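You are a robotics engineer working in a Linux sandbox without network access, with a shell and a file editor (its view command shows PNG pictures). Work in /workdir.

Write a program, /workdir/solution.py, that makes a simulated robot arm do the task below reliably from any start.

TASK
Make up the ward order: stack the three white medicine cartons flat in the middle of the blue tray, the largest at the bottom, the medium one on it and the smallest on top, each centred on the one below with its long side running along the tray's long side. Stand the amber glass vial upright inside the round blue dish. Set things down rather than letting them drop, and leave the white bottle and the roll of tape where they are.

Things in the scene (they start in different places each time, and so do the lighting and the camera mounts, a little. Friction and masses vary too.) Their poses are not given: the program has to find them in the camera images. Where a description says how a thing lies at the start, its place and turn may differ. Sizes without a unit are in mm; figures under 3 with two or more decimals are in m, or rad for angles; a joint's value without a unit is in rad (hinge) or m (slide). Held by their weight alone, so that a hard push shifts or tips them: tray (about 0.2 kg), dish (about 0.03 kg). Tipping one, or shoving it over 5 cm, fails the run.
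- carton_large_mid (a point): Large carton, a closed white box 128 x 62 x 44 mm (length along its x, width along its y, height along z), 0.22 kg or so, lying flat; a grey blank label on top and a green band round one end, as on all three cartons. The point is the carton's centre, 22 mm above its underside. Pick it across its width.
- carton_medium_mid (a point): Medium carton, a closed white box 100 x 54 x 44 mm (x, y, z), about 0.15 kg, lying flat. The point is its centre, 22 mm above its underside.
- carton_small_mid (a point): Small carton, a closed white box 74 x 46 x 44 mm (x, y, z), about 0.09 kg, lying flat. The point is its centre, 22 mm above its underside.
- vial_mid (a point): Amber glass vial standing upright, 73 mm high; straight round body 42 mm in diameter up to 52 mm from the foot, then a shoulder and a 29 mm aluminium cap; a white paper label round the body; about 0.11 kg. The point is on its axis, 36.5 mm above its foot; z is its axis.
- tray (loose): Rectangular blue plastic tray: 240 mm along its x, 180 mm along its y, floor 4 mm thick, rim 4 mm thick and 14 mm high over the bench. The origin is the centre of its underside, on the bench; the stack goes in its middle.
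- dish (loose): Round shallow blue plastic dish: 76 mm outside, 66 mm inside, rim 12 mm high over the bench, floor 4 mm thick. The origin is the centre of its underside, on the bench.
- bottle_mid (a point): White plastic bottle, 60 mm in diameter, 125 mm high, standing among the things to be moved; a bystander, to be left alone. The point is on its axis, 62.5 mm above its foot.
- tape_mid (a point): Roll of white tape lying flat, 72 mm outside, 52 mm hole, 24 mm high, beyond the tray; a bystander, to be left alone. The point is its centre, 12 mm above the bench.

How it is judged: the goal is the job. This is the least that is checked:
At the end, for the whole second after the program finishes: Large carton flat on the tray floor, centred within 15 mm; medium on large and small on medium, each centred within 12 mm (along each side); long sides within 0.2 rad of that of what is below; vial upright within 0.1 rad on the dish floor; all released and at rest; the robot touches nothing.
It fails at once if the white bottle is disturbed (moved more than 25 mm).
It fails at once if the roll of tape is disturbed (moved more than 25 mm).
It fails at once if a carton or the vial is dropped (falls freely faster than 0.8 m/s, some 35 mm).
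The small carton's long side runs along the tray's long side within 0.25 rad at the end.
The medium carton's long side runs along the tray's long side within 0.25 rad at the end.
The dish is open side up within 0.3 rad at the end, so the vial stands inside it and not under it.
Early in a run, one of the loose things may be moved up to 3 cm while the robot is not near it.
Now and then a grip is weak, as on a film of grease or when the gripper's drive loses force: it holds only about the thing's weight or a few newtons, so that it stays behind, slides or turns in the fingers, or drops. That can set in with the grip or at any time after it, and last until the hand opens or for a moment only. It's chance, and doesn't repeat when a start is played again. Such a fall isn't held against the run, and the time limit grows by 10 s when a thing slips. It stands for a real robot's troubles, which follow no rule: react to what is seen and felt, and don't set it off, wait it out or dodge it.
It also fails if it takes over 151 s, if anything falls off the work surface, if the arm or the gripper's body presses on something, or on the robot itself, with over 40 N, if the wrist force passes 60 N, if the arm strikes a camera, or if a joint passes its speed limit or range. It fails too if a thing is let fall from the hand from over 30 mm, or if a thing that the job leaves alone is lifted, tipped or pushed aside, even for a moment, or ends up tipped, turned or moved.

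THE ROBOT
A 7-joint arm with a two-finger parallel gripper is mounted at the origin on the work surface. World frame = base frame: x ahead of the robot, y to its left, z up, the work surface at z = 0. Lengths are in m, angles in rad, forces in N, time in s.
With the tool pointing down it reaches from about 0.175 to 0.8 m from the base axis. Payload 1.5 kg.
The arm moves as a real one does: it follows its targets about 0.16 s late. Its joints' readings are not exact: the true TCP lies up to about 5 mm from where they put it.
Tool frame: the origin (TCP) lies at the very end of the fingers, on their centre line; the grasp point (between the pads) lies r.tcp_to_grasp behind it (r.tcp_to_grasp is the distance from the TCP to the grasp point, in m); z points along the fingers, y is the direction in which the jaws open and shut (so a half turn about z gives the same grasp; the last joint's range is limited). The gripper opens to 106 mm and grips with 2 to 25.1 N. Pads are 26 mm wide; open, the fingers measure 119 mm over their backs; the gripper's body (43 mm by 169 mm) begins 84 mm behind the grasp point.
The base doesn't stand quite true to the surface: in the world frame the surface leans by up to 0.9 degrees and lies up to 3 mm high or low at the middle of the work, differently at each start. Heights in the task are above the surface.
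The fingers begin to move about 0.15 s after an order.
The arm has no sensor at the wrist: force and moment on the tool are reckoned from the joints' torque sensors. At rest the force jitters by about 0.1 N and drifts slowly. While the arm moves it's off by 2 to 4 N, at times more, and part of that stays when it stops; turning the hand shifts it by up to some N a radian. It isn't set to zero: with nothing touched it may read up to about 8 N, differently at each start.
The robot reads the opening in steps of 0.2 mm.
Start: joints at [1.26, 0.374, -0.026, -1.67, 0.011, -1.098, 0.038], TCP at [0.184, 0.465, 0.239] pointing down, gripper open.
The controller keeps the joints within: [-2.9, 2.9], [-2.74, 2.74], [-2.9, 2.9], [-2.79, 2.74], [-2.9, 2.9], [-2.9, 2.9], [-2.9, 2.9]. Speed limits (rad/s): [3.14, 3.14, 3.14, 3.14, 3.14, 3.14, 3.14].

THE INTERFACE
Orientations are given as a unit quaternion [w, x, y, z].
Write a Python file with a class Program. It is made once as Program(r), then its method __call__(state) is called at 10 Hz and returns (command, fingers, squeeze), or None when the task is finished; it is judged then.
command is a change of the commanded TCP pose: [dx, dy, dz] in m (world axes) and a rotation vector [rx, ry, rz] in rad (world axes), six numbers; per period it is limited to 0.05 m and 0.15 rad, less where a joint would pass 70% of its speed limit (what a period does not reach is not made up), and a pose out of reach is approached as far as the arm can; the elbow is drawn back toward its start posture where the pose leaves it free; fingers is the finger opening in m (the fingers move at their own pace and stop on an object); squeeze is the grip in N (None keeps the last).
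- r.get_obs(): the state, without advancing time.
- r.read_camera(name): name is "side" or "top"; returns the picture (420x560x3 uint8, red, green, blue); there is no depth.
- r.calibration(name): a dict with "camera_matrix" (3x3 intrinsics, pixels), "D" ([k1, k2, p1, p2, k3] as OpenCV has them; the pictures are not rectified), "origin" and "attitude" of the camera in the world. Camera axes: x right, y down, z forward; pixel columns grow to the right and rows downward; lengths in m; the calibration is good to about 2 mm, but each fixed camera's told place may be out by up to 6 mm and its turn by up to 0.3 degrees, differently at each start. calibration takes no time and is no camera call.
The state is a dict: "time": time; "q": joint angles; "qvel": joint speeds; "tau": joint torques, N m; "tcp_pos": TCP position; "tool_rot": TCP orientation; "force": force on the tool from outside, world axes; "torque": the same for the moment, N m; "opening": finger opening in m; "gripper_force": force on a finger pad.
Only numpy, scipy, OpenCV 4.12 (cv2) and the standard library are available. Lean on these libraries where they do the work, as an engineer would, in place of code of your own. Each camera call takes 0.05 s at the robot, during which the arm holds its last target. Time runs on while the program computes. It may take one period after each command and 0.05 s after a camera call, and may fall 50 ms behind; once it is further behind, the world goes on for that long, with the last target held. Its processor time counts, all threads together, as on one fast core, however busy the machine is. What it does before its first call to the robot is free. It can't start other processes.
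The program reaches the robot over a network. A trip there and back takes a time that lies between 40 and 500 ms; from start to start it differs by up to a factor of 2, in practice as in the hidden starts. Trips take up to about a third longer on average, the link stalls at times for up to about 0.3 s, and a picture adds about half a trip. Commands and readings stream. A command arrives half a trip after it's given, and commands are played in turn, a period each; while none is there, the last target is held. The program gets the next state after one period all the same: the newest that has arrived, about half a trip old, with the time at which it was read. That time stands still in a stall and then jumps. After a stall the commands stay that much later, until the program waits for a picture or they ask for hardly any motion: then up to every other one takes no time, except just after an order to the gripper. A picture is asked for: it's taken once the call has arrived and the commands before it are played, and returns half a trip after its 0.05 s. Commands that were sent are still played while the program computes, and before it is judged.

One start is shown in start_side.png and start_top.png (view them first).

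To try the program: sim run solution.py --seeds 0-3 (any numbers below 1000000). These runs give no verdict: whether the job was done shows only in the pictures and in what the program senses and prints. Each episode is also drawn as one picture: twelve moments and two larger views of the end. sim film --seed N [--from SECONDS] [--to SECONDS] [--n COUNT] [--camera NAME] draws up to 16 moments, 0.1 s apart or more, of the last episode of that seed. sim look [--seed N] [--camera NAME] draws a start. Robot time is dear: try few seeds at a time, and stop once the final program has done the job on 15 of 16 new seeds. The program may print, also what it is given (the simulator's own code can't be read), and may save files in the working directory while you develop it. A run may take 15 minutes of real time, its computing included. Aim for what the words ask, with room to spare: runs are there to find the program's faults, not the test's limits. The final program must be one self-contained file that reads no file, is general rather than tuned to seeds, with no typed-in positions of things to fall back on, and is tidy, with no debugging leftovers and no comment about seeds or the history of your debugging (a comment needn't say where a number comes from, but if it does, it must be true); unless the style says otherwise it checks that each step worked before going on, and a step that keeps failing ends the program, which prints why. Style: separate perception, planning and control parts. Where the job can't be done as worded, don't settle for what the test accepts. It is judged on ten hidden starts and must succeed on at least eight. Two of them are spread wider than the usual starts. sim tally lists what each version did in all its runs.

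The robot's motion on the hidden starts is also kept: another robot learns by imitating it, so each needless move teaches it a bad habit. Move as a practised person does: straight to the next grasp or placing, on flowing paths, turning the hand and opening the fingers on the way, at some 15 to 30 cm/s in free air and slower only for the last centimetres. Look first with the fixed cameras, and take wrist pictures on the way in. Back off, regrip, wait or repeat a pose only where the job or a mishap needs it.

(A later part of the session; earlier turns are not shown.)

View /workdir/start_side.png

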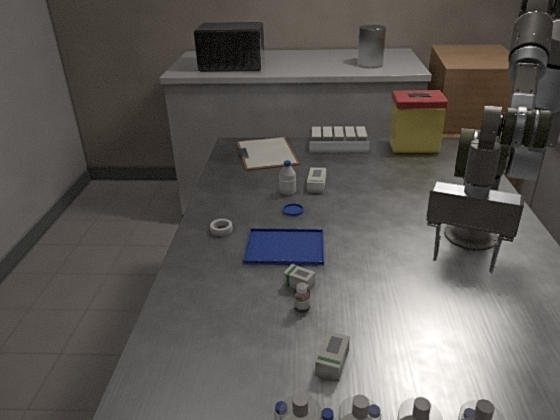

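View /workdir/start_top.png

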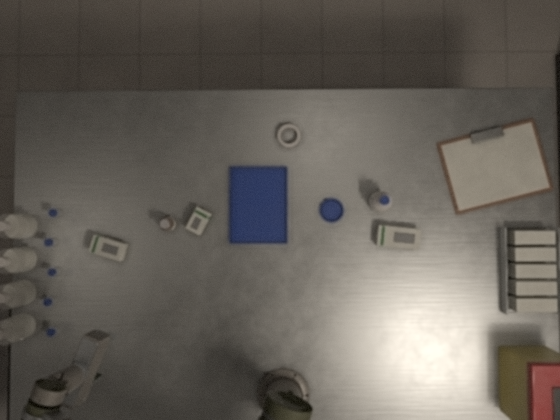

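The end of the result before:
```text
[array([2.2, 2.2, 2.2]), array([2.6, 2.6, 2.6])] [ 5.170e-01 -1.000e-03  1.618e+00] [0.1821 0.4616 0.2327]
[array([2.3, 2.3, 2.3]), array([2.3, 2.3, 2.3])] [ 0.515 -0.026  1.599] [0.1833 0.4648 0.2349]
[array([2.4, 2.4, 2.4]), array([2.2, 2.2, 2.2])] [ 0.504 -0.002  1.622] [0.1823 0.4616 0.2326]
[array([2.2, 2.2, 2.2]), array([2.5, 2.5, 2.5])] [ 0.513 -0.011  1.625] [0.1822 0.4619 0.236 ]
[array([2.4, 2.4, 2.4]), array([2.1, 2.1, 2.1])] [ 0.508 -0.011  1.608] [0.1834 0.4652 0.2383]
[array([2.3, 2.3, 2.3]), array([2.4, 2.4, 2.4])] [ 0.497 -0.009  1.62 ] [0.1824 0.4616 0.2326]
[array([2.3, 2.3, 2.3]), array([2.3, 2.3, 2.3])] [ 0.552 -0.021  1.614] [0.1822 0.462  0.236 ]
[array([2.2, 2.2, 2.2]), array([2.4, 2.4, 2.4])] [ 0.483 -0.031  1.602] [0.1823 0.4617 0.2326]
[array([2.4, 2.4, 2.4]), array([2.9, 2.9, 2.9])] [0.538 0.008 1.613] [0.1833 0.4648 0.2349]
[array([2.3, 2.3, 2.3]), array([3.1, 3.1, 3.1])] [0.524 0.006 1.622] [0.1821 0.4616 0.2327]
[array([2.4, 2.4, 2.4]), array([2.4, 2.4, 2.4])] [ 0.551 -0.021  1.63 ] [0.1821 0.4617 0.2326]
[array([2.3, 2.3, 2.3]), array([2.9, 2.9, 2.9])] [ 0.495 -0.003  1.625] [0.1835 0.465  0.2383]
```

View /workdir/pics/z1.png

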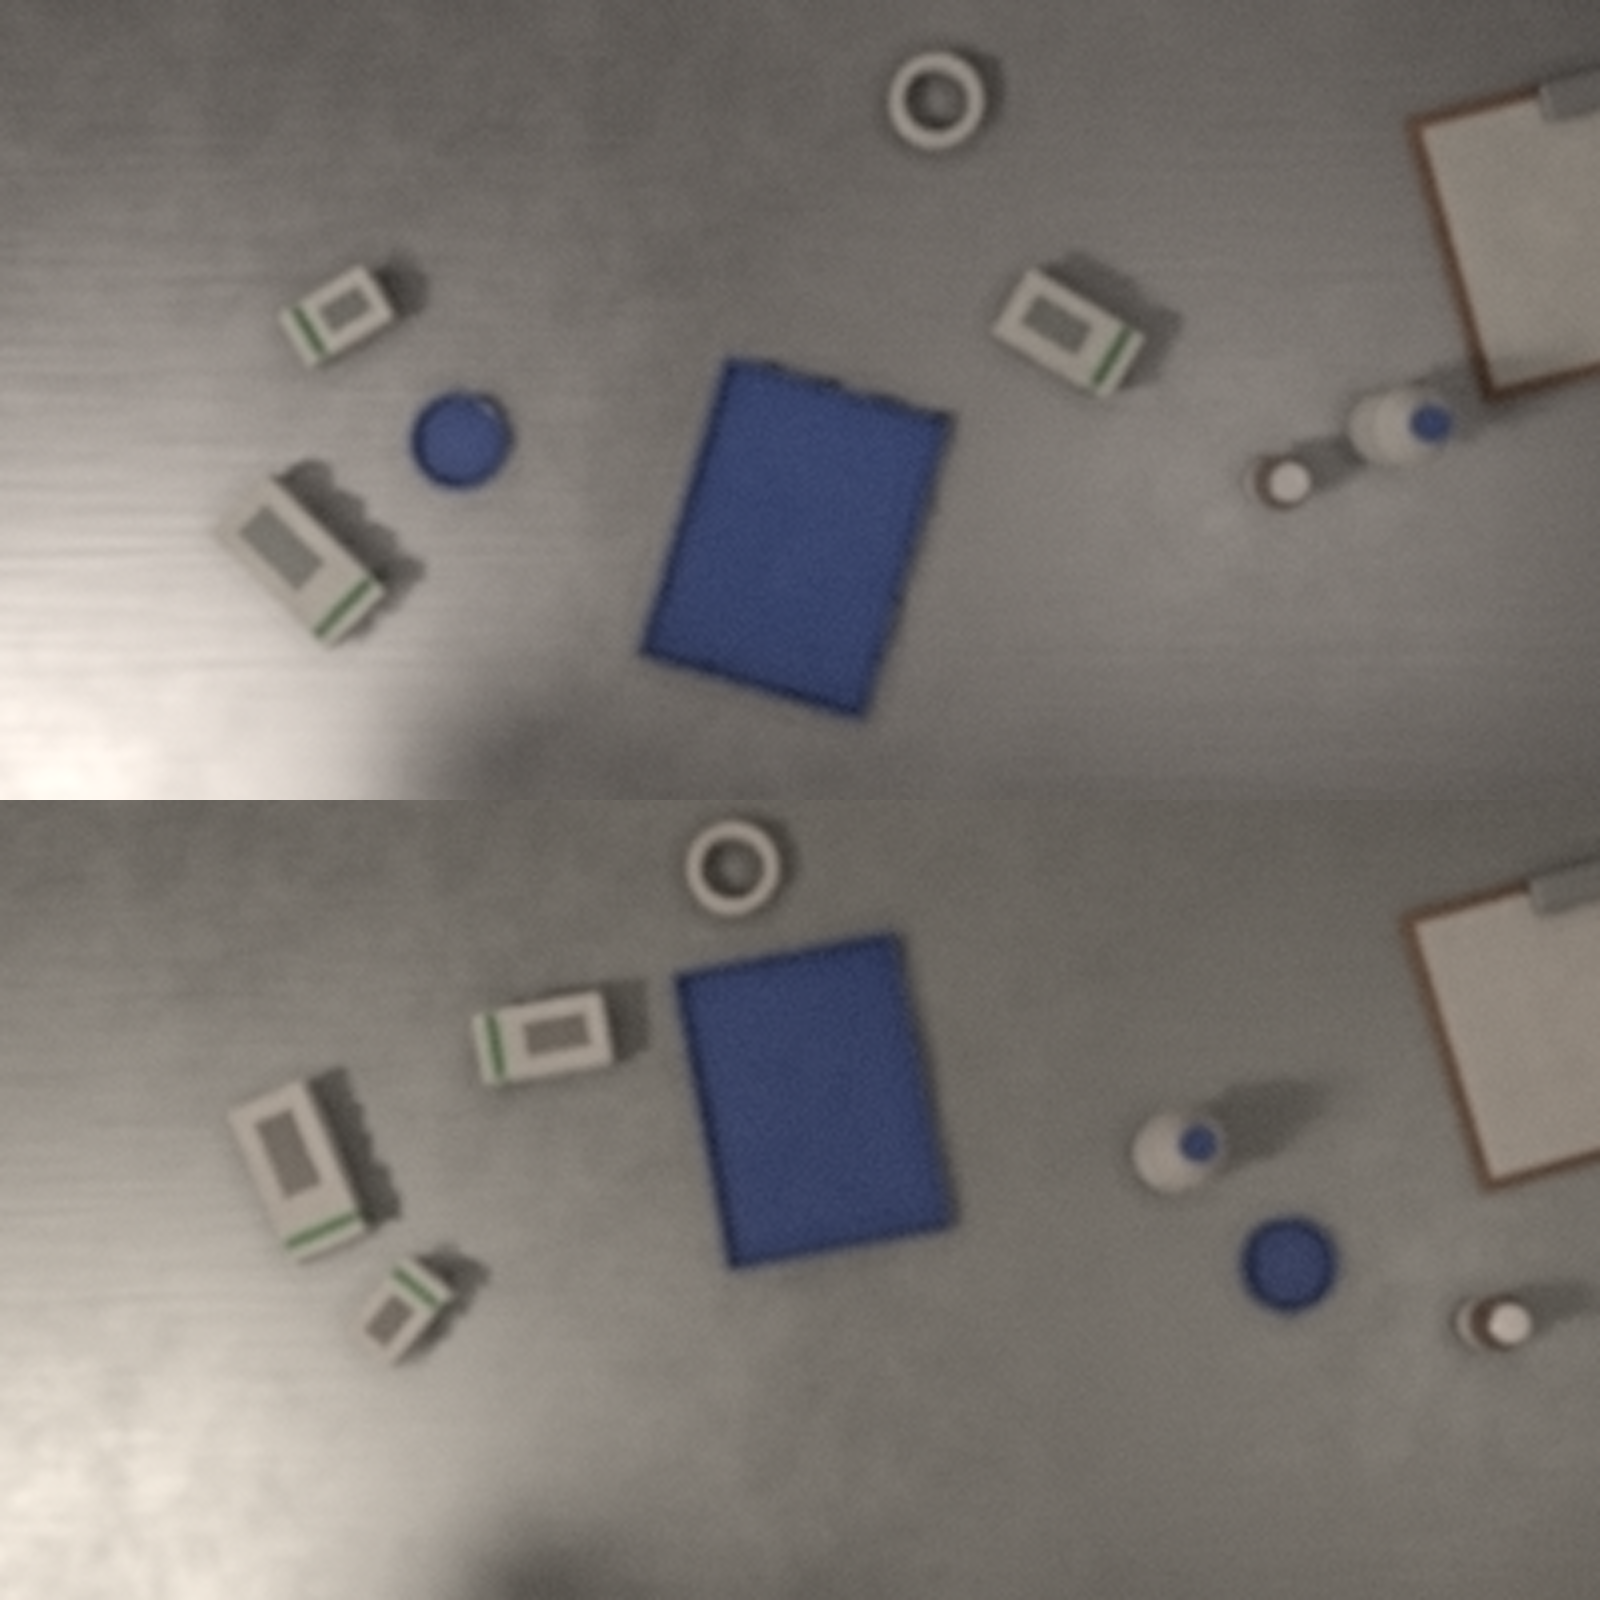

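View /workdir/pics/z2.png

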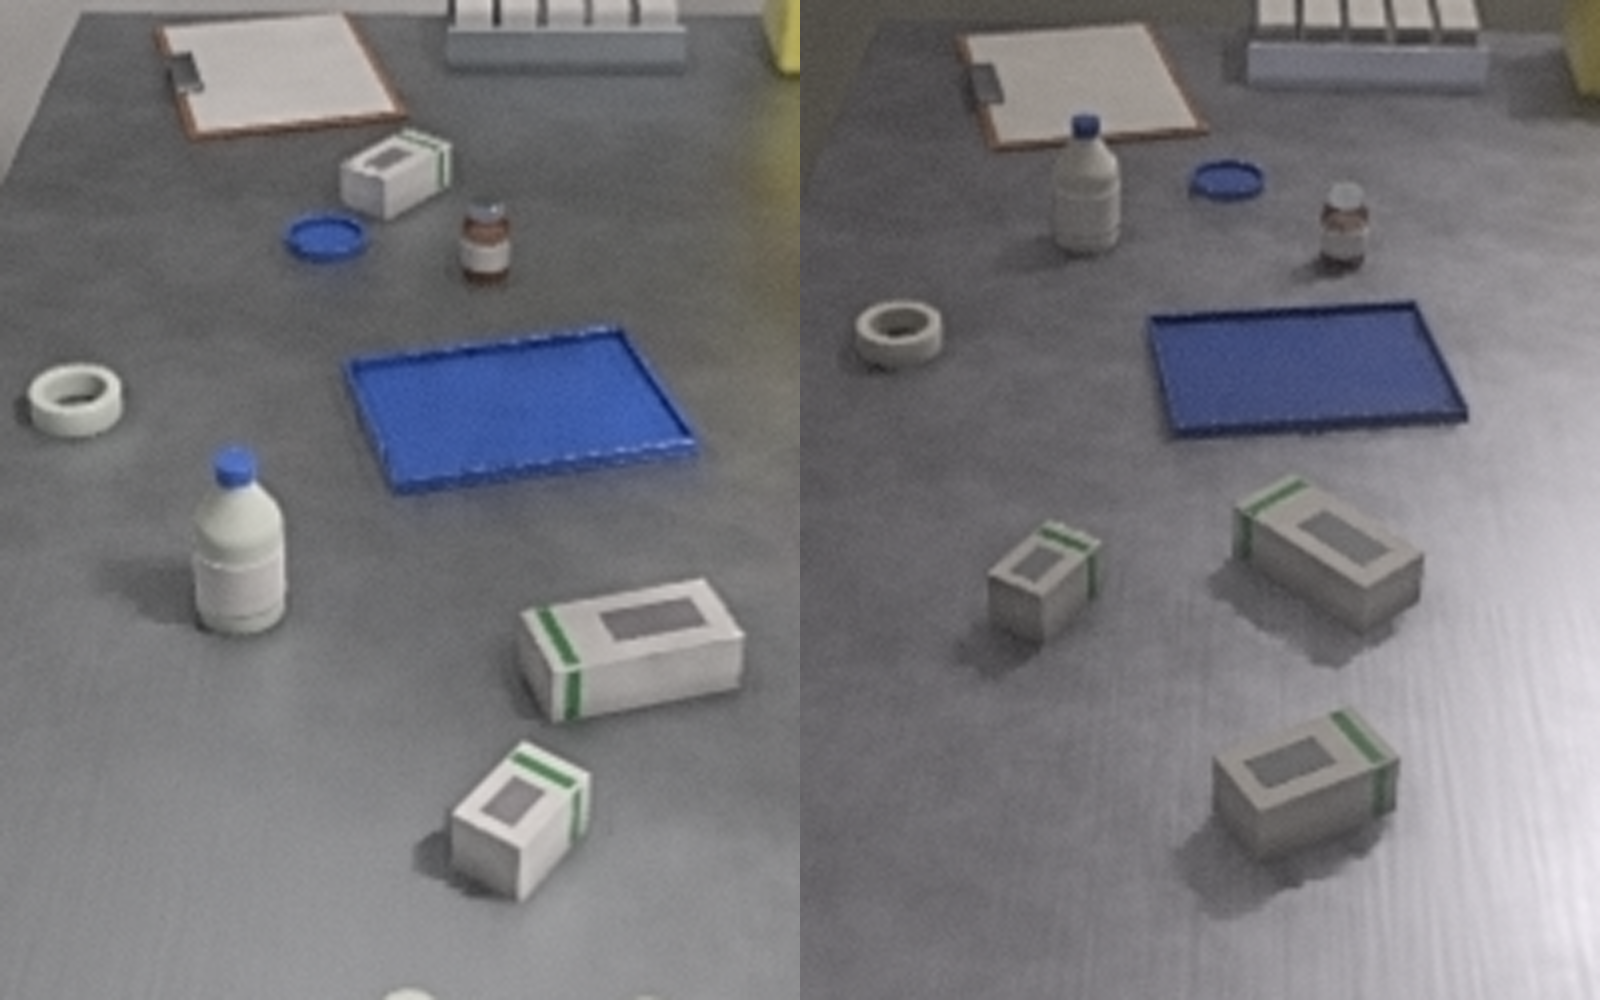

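```bash
cd /workdir; cat > v3.py <<'E'
import pickle,glob,cv2,numpy as np
fs=sorted(glob.glob('data/g*.pkl'))
D=[pickle.load(open(f,'rb')) for f in fs]
rows=[]
for i in (0,2,4,8,9,11):
  row=[]
  for n,sl in(('top',np.s_[120:320,80:480]),('side',np.s_[130:330,200:400])):
    L=np.log(cv2.GaussianBlur(D[i]['img'][n][0].astype('f4'),(0,0),.7)+8)[sl]
    R,G,B=L.transpose(2,0,1)
    for c in (G-(R+B)/2,R-G):
      row.append(np.clip(128+(c-np.median(c))*600,0,255))
  rows.append(np.hstack(row))
cv2.imwrite('pics/z1.png',cv2.resize(np.vstack(rows),None,fx=1.5,fy=1.5))
V=[(347,246),(402,240),(366,188),(412,261),(157,226),(177,208),(423,229),(189,221),(364,265),(456,251),(369,222),(226,196)]
S=[(321,190),(319,173),(275,183),(322,172),(298,302),(279,291),(301,171),(292,273),(335,187),(331,157),(307,185),(259,250)]
f=lambda im,p:cv2.resize(im[p[1]-18:p[1]+18,p[0]-14:p[0]+14,::-1],None,fx=10,fy=10,interpolation=cv2.INTER_CUBIC)
a=[f(d['img']['top'][0],p) for d,p in zip(D,V)];b=[f(d['img']['side'][0],p) for d,p in zip(D,S)]
cv2.imwrite('pics/z2.png',np.vstack([np.hstack(x) for x in(a[:6],b[:6],a[6:],b[6:])]))
E
python3 v3.py
```

View /workdir/pics/z1.png

View /workdir/pics/z2.png

```text
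[ WARN:0@0.122] global loadsave.cpp:1063 imwrite_ Unsupported depth image for selected encoder is fallbacked to CV_8U.
```

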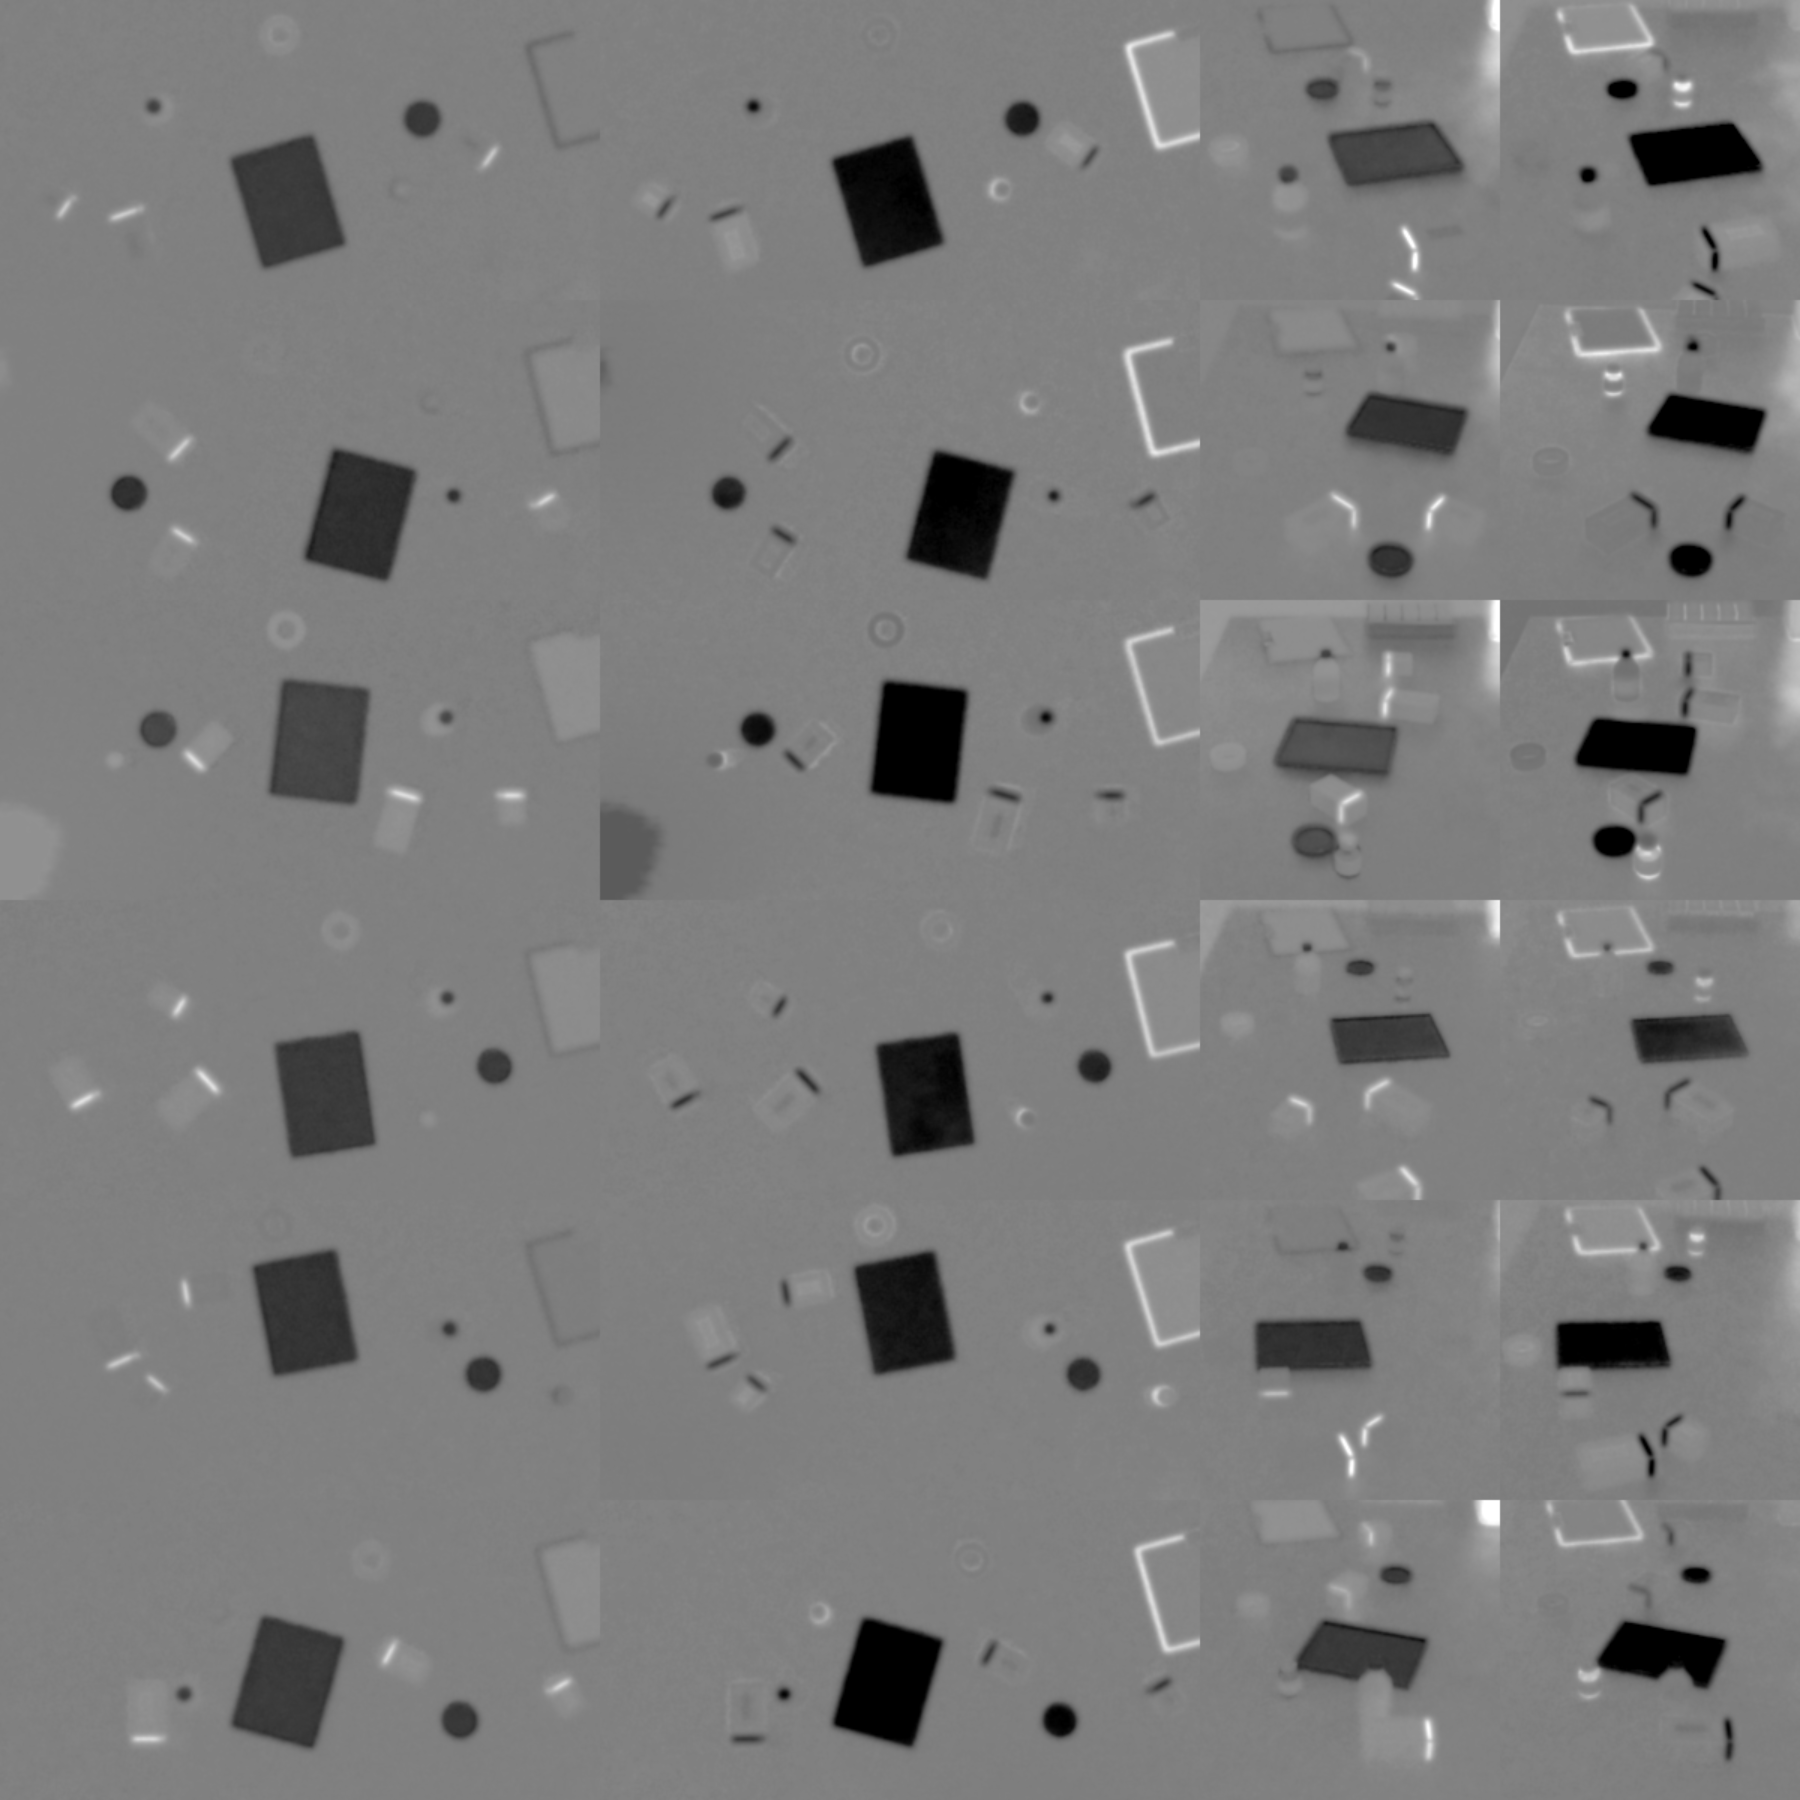

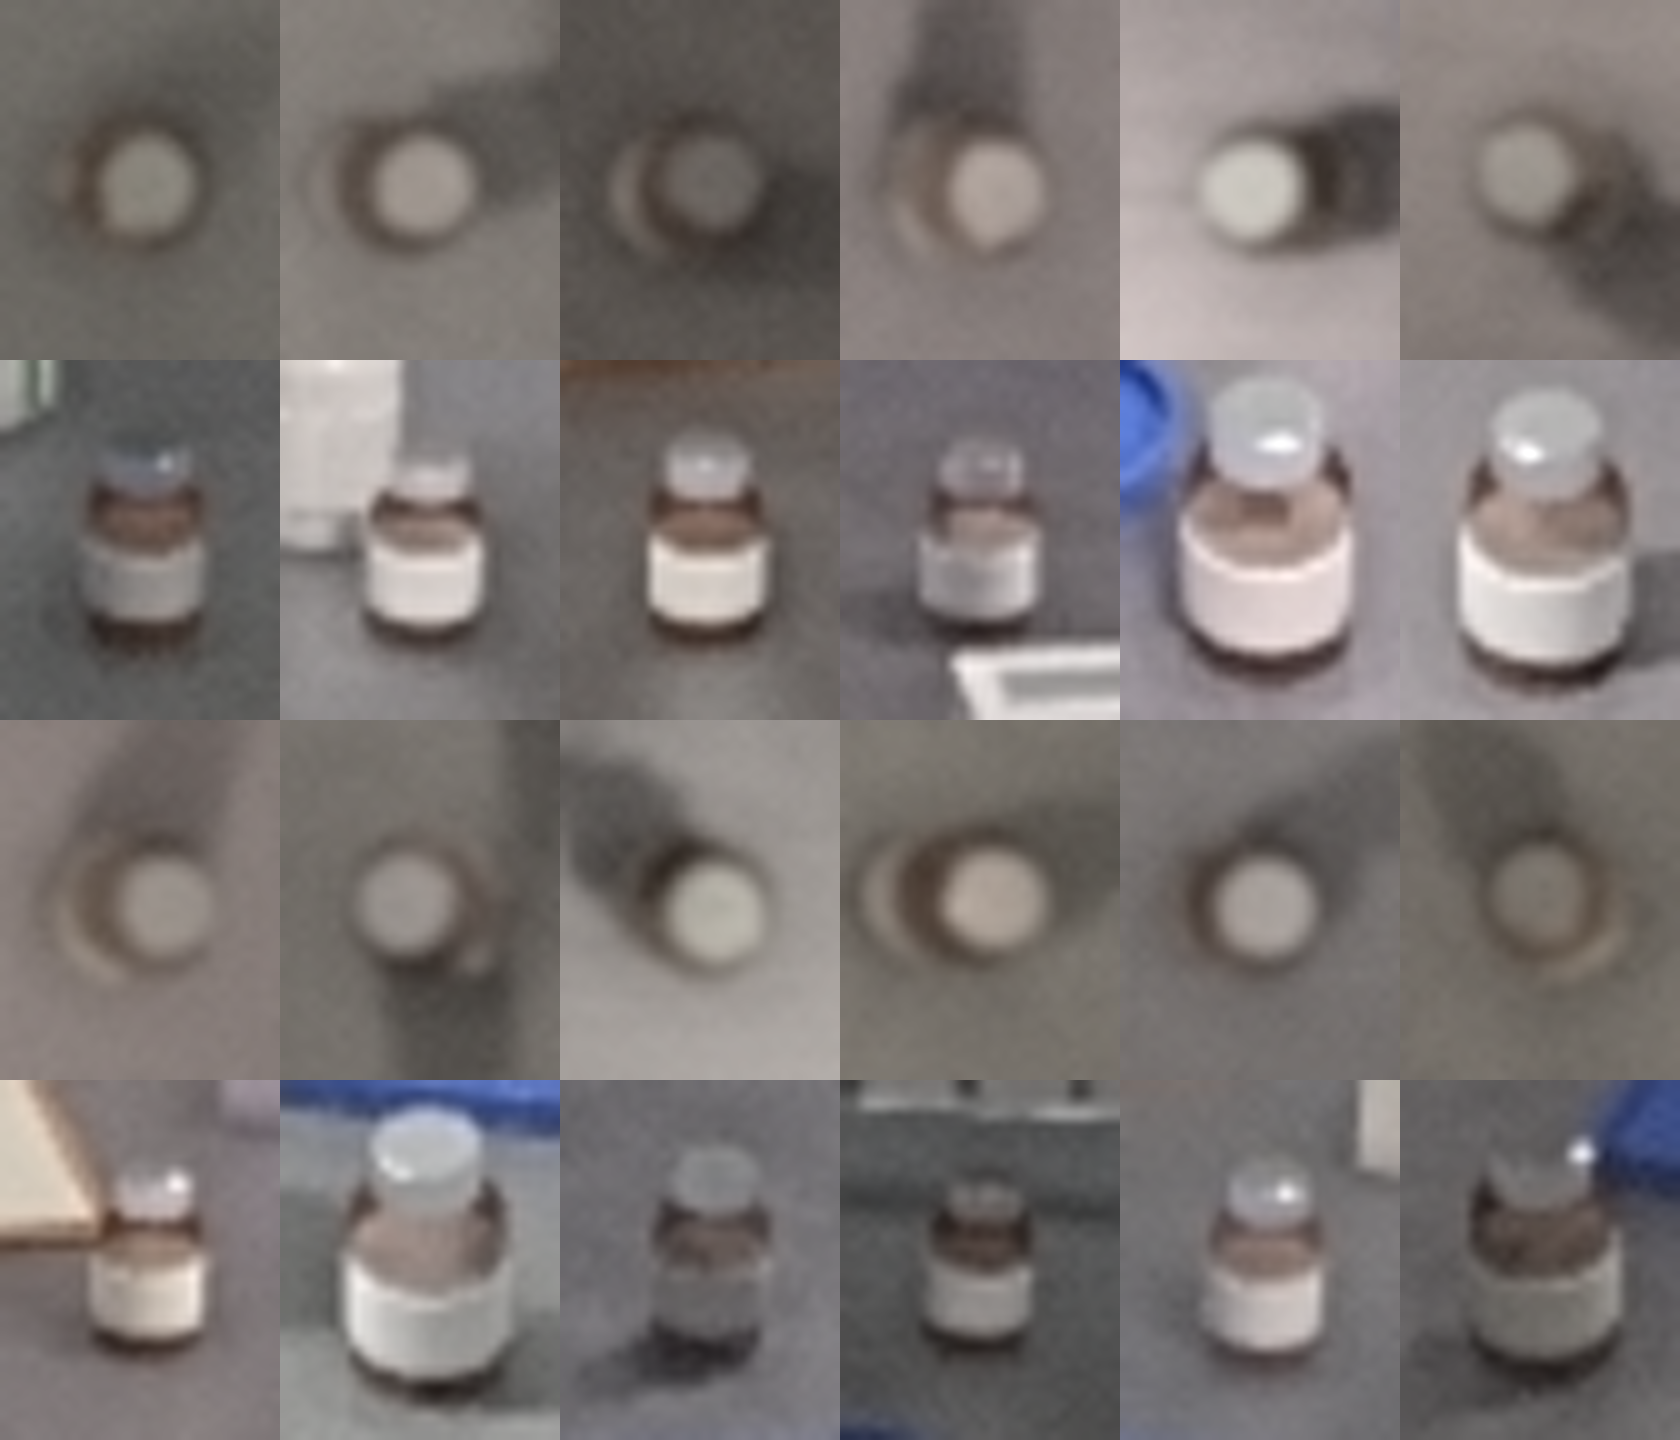

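```bash
cd /workdir; mkdir -p src; cat > src/a_head.py <<'E'
"""Make up the ward order: stack three cartons in the tray, stand the vial in the dish.

The file has three parts:
  perception  fits edge models of the things to the two fixed cameras' pictures,
  planning    chooses grasps and smooth paths that clear everything else,
  control     streams the motions, feels for contact and checks each step.
"""
import itertools
from dataclasses import dataclass, replace

import cv2
import numpy as np
from scipy.interpolate import BSpline
from scipy.optimize import least_squares
from scipy.spatial.transform import Rotation

cv2.setNumThreads(1)

UP = np.array([0.0, 0.0, 1.0])


def rotation(rotvec):
    return cv2.Rodrigues(np.asarray(rotvec, float))[0]


def rotvec(matrix):
    return Rotation.from_matrix(matrix).as_rotvec()


def from_quaternion(wxyz):
    return Rotation.from_quat(wxyz, scalar_first=True).as_matrix()


def wrap(angle, period=2 * np.pi):
    return (angle + period / 2) % period - period / 2


def unit(v):
    return v / np.maximum(np.linalg.norm(v, axis=-1, keepdims=True), 1e-9)


@dataclass(frozen=True)
class Pose:
    p: np.ndarray
    R: np.ndarray

    @staticmethod
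    def level(p, yaw=0.0):
        return Pose(np.array(p, float), rotation(UP * yaw))

    @property
    def yaw(self):
        return np.arctan2(self.R[1, 0], self.R[0, 0])

    def apply(self, points):
        return points @ self.R.T + self.p

    def inverse(self):
        return Pose(-self.R.T @ self.p, self.R.T)

    def __matmul__(self, other):
        return Pose(self.apply(other.p), self.R @ other.R)

    def moved(self, shift, turn=(0, 0, 0)):
        """Shifted, and turned about its own origin, along world axes."""
        return Pose(self.p + shift, rotation(turn) @ self.R)


E
cat > src/b_vision.py <<'E'
# =============================================================================
# Perception
# =============================================================================

# Pictures are turned into four channels of log colour, which lighting only offsets.
CHANNELS = np.array([[1 / 3, 1 / 3, 1 / 3], [-0.5, 1, -0.5], [-0.5, -0.5, 1], [1, -1, 0]], np.float32)
LIGHT, GREEN, BLUE, AMBER = np.eye(4)


class Camera:
    """Pinhole model of a fixed camera, for undistorted pictures."""

    def __init__(self, calibration):
        self.K = np.array(calibration["camera_matrix"], float)
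        self.D = np.array(calibration["D"], float)
        self.told = Pose(np.array(calibration["origin"], float), from_quaternion(calibration["attitude"]))
        self.pose = self.told

    def project(self, points, pose=None):
        pose = pose or self.pose
        q = (points - pose.p) @ pose.R @ self.K.T
        return q[..., :2] / q[..., 2:]

    def locate(self, pixels, height):
        """The points at a given height that appear at these pixels."""
        rays = np.insert(np.asarray(pixels, float), 2, 1, axis=-1) @ (self.pose.R @ np.linalg.inv(self.K)).T
        return self.pose.p + rays * (height - self.pose.p[2]) / rays[..., 2:]


class Edges:
    """Points on a thing's edges, in its own frame.

    Each has a tangent, the direction toward the side whose colour is known, that
    colour (as channel weights) and whether the sign of the step can be relied on.
    """

    SPACING = 0.007

    def __init__(self):
        self.rows = []

    def add(self, points, tangents, inward, colour, signed=True):
        n = len(points)
        self.rows.append(np.hstack([np.broadcast_to(a, (n, np.shape(a)[-1]))
                                    for a in (points, tangents, inward, colour, [signed])]))

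    def line(self, a, b, inward, colour, signed=True):
        n = max(2, round(np.linalg.norm(b - a) / self.SPACING))
        self.add(a + np.outer((np.arange(n) + 0.5) / n, b - a), unit(b - a), inward, colour, signed)

    def arrays(self):
        return np.split(np.vstack(self.rows), [3, 6, 9, 13], axis=1)


class Picture:
    def __init__(self, camera, rgb):
        self.camera = camera
        log = cv2.log(cv2.undistort(rgb, camera.K, camera.D).astype(np.float32) + 8)
        self.channels = cv2.GaussianBlur(cv2.transform(log, CHANNELS), (5, 5), 0.6)
        self.gradients = [cv2.Sobel(self.channels, -1, *d, scale=1 / 8) for d in ((1, 0), (0, 1))]

    def scores(self, shape, pose, steps, interpolation=cv2.INTER_LINEAR):
        """How well the shape's edges show at each of some small steps (shift, turn) from a pose."""
        eye = pose.inverse().apply(self.camera.pose.p)
        points, tangents, inward, colour, signed = shape.edges(eye).arrays()
        world = pose.apply(points)
        pixels = self.camera.project(world)

        def image_of(direction):
            return (self.camera.project(world + 1e-4 * direction) - pixels) / 1e-4

        normal = unit(image_of(tangents @ pose.R.T))[:, ::-1] * [1, -1]
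        normal *= np.sign(np.sum(normal * image_of(inward @ pose.R.T), axis=1, keepdims=True))
        motion = np.concatenate([np.broadcast_to(np.eye(3)[:, None], (3, len(world), 3)),
                                 np.cross(np.eye(3)[:, None], world - pose.p)])
        flow = image_of(motion).reshape(6, -1).astype(np.float32)
        at = (steps.astype(np.float32) @ flow).reshape(len(steps), -1, 2) + pixels.astype(np.float32)
        step = sum(np.einsum("snc,nc->sn", cv2.remap(g, at, None, interpolation),
                             (colour * n[:, None]).astype(np.float32))
                   for g, n in zip(self.gradients, normal.T))
        return np.arcsinh(np.where(signed.T > 0, step, np.abs(step)) / 0.02).mean(axis=1)

    def fit(self, shape, pose, axes, reach):
        """Best pose within reach along the axes (rows: shift and turn of one search step), and its score."""
        axes = np.asarray(axes, float)
        grids = [[np.arange(-n, n + 1) for n in reach]]
        grids += [[np.array([-size, 0, size])] * len(axes) for size in (0.6, 0.4, 0.25, 0.15, 0.08)]
        for level, grid in enumerate(grids):
            steps = np.stack(np.meshgrid(*grid), -1).reshape(-1, len(axes)) @ axes
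            scores = self.scores(shape, pose, steps, cv2.INTER_CUBIC if level else cv2.INTER_LINEAR)
            best = steps[scores.argmax()]
            pose = pose.moved(best[:3], best[3:])
        return pose, float(scores.max())

    def blobs(self, colour, threshold, width):
        """Pixel sets that have more of a colour than their surroundings, up to a width in pixels."""
        channel = self.channels @ colour.astype(np.float32)
        excess = cv2.morphologyEx(channel, cv2.MORPH_TOPHAT, np.ones((width, width), np.uint8))
        contours, _ = cv2.findContours((excess > threshold).astype(np.uint8), cv2.RETR_LIST, cv2.CHAIN_APPROX_NONE)
        return [c[:, 0] for c in contours if len(c) >= 5]


E
cat > t1.py <<'E'
exec(open('src/a_head.py').read()+open('src/b_vision.py').read())
import pickle,glob,time
class Carton:
    def __init__(s,*size): s.half=np.array(size)/2
    def edges(s,eye):
        e=Edges();h=s.half;I=np.eye(3)
        for k in range(3):
            i,j=(k+1)%3,(k+2)%3
            for a,b in itertools.product((-1,1),repeat=2):
                if a*eye[i]>h[i] or b*eye[j]>h[j]:
                    m=a*h[i]*I[i]+b*h[j]*I[j]
                    e.line(m-h*I[k],m+h*I[k],-m,LIGHT,False)
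        for sg in(-1,1):
            x=.74*h[0]+sg*.004
            e.line(np.array([x,-h[1],h[2]]),np.array([x,h[1],h[2]]),-sg*I[0],GREEN-.5*LIGHT)
        c=np.array([-.2*h[0],0,h[2]]);l=h*[.45,.5,0]
        for sg in(-1,1):
            for k in(0,1):
                m=c+sg*l*I[k]; e.line(m-l*I[1-k],m+l*I[1-k],-sg*I[k],-LIGHT)
        return e
C=[Carton(.128,.062,.044),Carton(.1,.054,.044),Carton(.074,.046,.044)]
AX=np.array([[.004,0,0,0,0,0],[0,.004,0,0,0,0],[0,0,0,0,0,.08]])
acc=[[[],[]] for c in C]
for f in sorted(glob.glob('data/g*.pkl')):
    d=pickle.load(open(f,'rb'));t=time.time()
    P=[Picture(Camera(d['cal'][n]),d['img'][n][0]) for n in('top','side')];print(time.time()-t)
    for b in P[0].blobs(GREEN,.06,9):
        w=P[0].camera.locate(b,.044);c=w.mean(0)
        if not(.2<c[0]<.8 and abs(c[1])<.62):continue
        u=np.linalg.svd(w-c)[2][0];yaw=np.arctan2(u[1],u[0])+np.pi/2
        res=[]
        for k,s in enumerate(C):
            for y in(yaw,yaw+np.pi):
                p=Pose.level(c,y);p=Pose(p.apply(-s.half*[.74,0,1]),p.R)
                res.append((*P[0].fit(s,p,AX,(1,1,2)),k))
        res.sort(key=lambda r:-r[1]);p,sc,k=res[0]
        p2,s2=P[1].fit(C[k],p,AX,(4,7,1))
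        print(k,np.round([r[1] for r in res[:3]],2),p.p.round(3),round(s2,2),((p2.p-p.p)*1e3).round(1),round(p2.yaw-p.yaw,3))
        for j,q in enumerate((p,p2)):
            g=np.stack(np.meshgrid(np.arange(-.08,.08,.00025),np.arange(-.045,.045,.00025),[.022]),-1)[:,:,0]
            acc[k][j].append(cv2.remap(P[j].channels[...,0].copy(),P[j].camera.project(q.apply(g)).astype('f4'),None,cv2.INTER_CUBIC))
    print(time.time()-t)
im=np.vstack([np.hstack([np.mean(a,0) for a in r]) for r in acc])
cv2.imwrite('pics/z1.png',cv2.normalize(im,None,0,255,cv2.NORM_MINMAX).astype('u1'))
from scipy.signal import find_peaks
for r in acc:
  for a in r:
    m=np.mean(a,0)
    for pr,o in((m[160:200].mean(0),-80),(m[:,250:290].mean(1),-45)):
        g=np.abs(np.gradient(pr));print(find_peaks(g,g.max()*.25,distance=12)[0]*.25+o,end=' ')
    print()
E
python3 t1.py
```

View /workdir/pics/z1.png

```text
0.12019991874694824
0 [1.98 1.73 1.41] [0.383 0.362 0.022] 2.44 [  4.  -14.9   0. ] -0.032
2 [2.05 1.32 1.05] [0.457 0.521 0.022] 2.33 [  4.  -13.6   0. ] -0.032
1 [2.18 1.74 1.38] [ 0.552 -0.346  0.022] 2.32 [ 2.1 -9.1  0. ] -0.006
0.5596392154693604
0.04690694808959961
0 [1.87 1.72 1.69] [0.437 0.379 0.022] 2.17 [-7.2 -5.3  0. ] -0.038
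1 [2.22 1.64 1.22] [ 0.609 -0.208  0.022] 2.26 [-6.9 10.8  0. ] -0.018
2 [1.99 1.47 1.04] [0.625 0.349 0.022] 2.45 [-5.9 -4.7  0. ] -0.006
0.40128636360168457
0.03539776802062988
1 [2.5  2.15 1.56] [0.351 0.253 0.022] 2.25 [4.4 6.6 0. ] 0.032
2 [2.02 1.55 1.13] [ 0.444 -0.523  0.022] 1.72 [ 5.6 30.8  0. ] -0.074
1 [1.98 1.94 1.94] [0.587 0.272 0.022] 1.81 [0.  7.4 0. ] 0.012
0.2707095146179199
0.013547897338867188
1 [2.26 1.67 1.31] [ 0.396 -0.256  0.022] 2.56 [8.9 2.7 0. ] 0.0
2 [2.23 1.61 1.21] [0.61  0.236 0.022] 2.46 [5.3 3.7 0. ] 0.052
0 [2.19 1.51 1.48] [ 0.64  -0.181  0.022] 2.51 [7.7 8.6 0. ] 0.0
0.22197914123535156
0.014938116073608398
2 [1.62 1.32 0.98] [ 0.421 -0.429  0.022] 2.42 [ 6.3 19.3  0. ] -0.074
0 [2.41 1.82 1.59] [ 0.403 -0.196  0.022] 2.46 [3.3 9.7 0. ] 0.034
1 [2.43 1.88 1.52] [0.555 0.192 0.022] 2.55 [ 0.3 -0.9  0. ] 0.0
0.219923734664917
0.01545858383178711
2 [2.22 1.64 1.32] [0.433 0.392 0.022] 2.34 [-0.7  5.   0. ] 0.014
1 [2.34 1.79 1.61] [ 0.481 -0.504  0.022] 1.96 [-2.8  0.6  0. ] 0.056
0 [2.54 1.92 1.81] [ 0.439 -0.354  0.022] 2.4 [-2.5  1.1  0. ] -0.012
0.2509634494781494
0.01318669319152832
2 [1.81 1.07 1.04] [ 0.412 -0.276  0.022] 1.99 [-1.4 -1.6  0. ] 0.0
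0 [1.86 1.42 1.3 ] [0.46  0.504 0.022] 1.84 [ 3.3 -1.4  0. ] 0.018
1 [1.88 1.41 1.2 ] [ 0.641 -0.198  0.022] 2.3 [1.3 0.3 0. ] -0.02
0.22002720832824707
0.0747225284576416
0 [2.32 1.61 1.3 ] [ 0.56  -0.37   0.022] 2.34 [ 3.7 11.4  0. ] 0.02
1 [2.43 1.7  1.48] [0.457 0.525 0.022] 2.33 [ 3.7 -5.7  0. ] 0.006
2 [2.51 1.7  1.12] [ 0.574 -0.195  0.022] 2.07 [5.3 5.7 0. ] -0.014
0.28768324851989746
0.024321556091308594
1 [2.14 1.71 1.48] [0.47  0.447 0.022] 1.96 [-3.3 -7.4  0. ] 0.034
0 [2.25 1.67 1.56] [0.45  0.211 0.022] 2.01 [-2.5 -7.7  0. ] 0.03
2 [2.25 1.57 1.26] [0.648 0.26  0.022] 2.1 [-4.  -4.9  0. ] 0.028
0.27005887031555176
0.032999277114868164
2 [1.77 1.28 1.25] [0.485 0.319 0.022] 2.12 [-2.5 16.4  0. ] -0.098
0 [1.98 1.72 1.68] [0.595 0.393 0.022] 2.34 [-4.9 17.7  0. ] -0.034
1 [2.41 1.73 1.39] [0.697 0.202 0.022] 2.94 [-6.3 19.   0. ] 0.018
0.3263399600982666
0.03918194770812988
0 [2.04 1.52 1.49] [ 0.447 -0.491  0.022] 2.08 [ 1.5 13.5  0. ] -0.012
2 [2.18 1.4  1.1 ] [0.54  0.156 0.022] 2.23 [-1.   4.4  0. ] 0.03
1 [2.3  1.91 1.42] [0.592 0.291 0.022] 2.07 [-2.5  3.6  0. ] -0.006
0.37496232986450195
0.02265644073486328
0 [2.37 1.54 1.26] [0.42  0.336 0.022] 2.3 [14.5  3.3  0. ] 6.259
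2 [2.   1.47 1.17] [ 0.455 -0.531  0.022] 1.99 [14.6  4.3  0. ] -0.028
1 [2.33 1.83 1.51] [ 0.525 -0.197  0.022] 2.28 [14.6  1.7  0. ] 0.0
0.4247159957885742
[-66.25 -47.5   14.5   44.5   53.    64.25  77.25] [-33.   -15.    14.75  32.  ] 
[-71.75 -64.75 -47.75  15.75  45.    53.5   63.75] [-31.5  -14.5   15.    30.75] 
[-51.25 -35.5   12.75  32.25  40.75  52.25] [-28.25 -12.5   12.75  28.5   42.25] 
[-49.75 -35.75  12.5   32.5   41.    52.5 ] [-27.   -12.75  13.    27.5 ] 
[-35.5  -23.75  10.5   21.5   29.5   40.25] [-22.75  -9.75  11.5   24.5   39.75] 
[-35.75 -23.75  10.5   21.25  29.25  40.5 ] [-24.75 -11.25  11.25  23.25]
```

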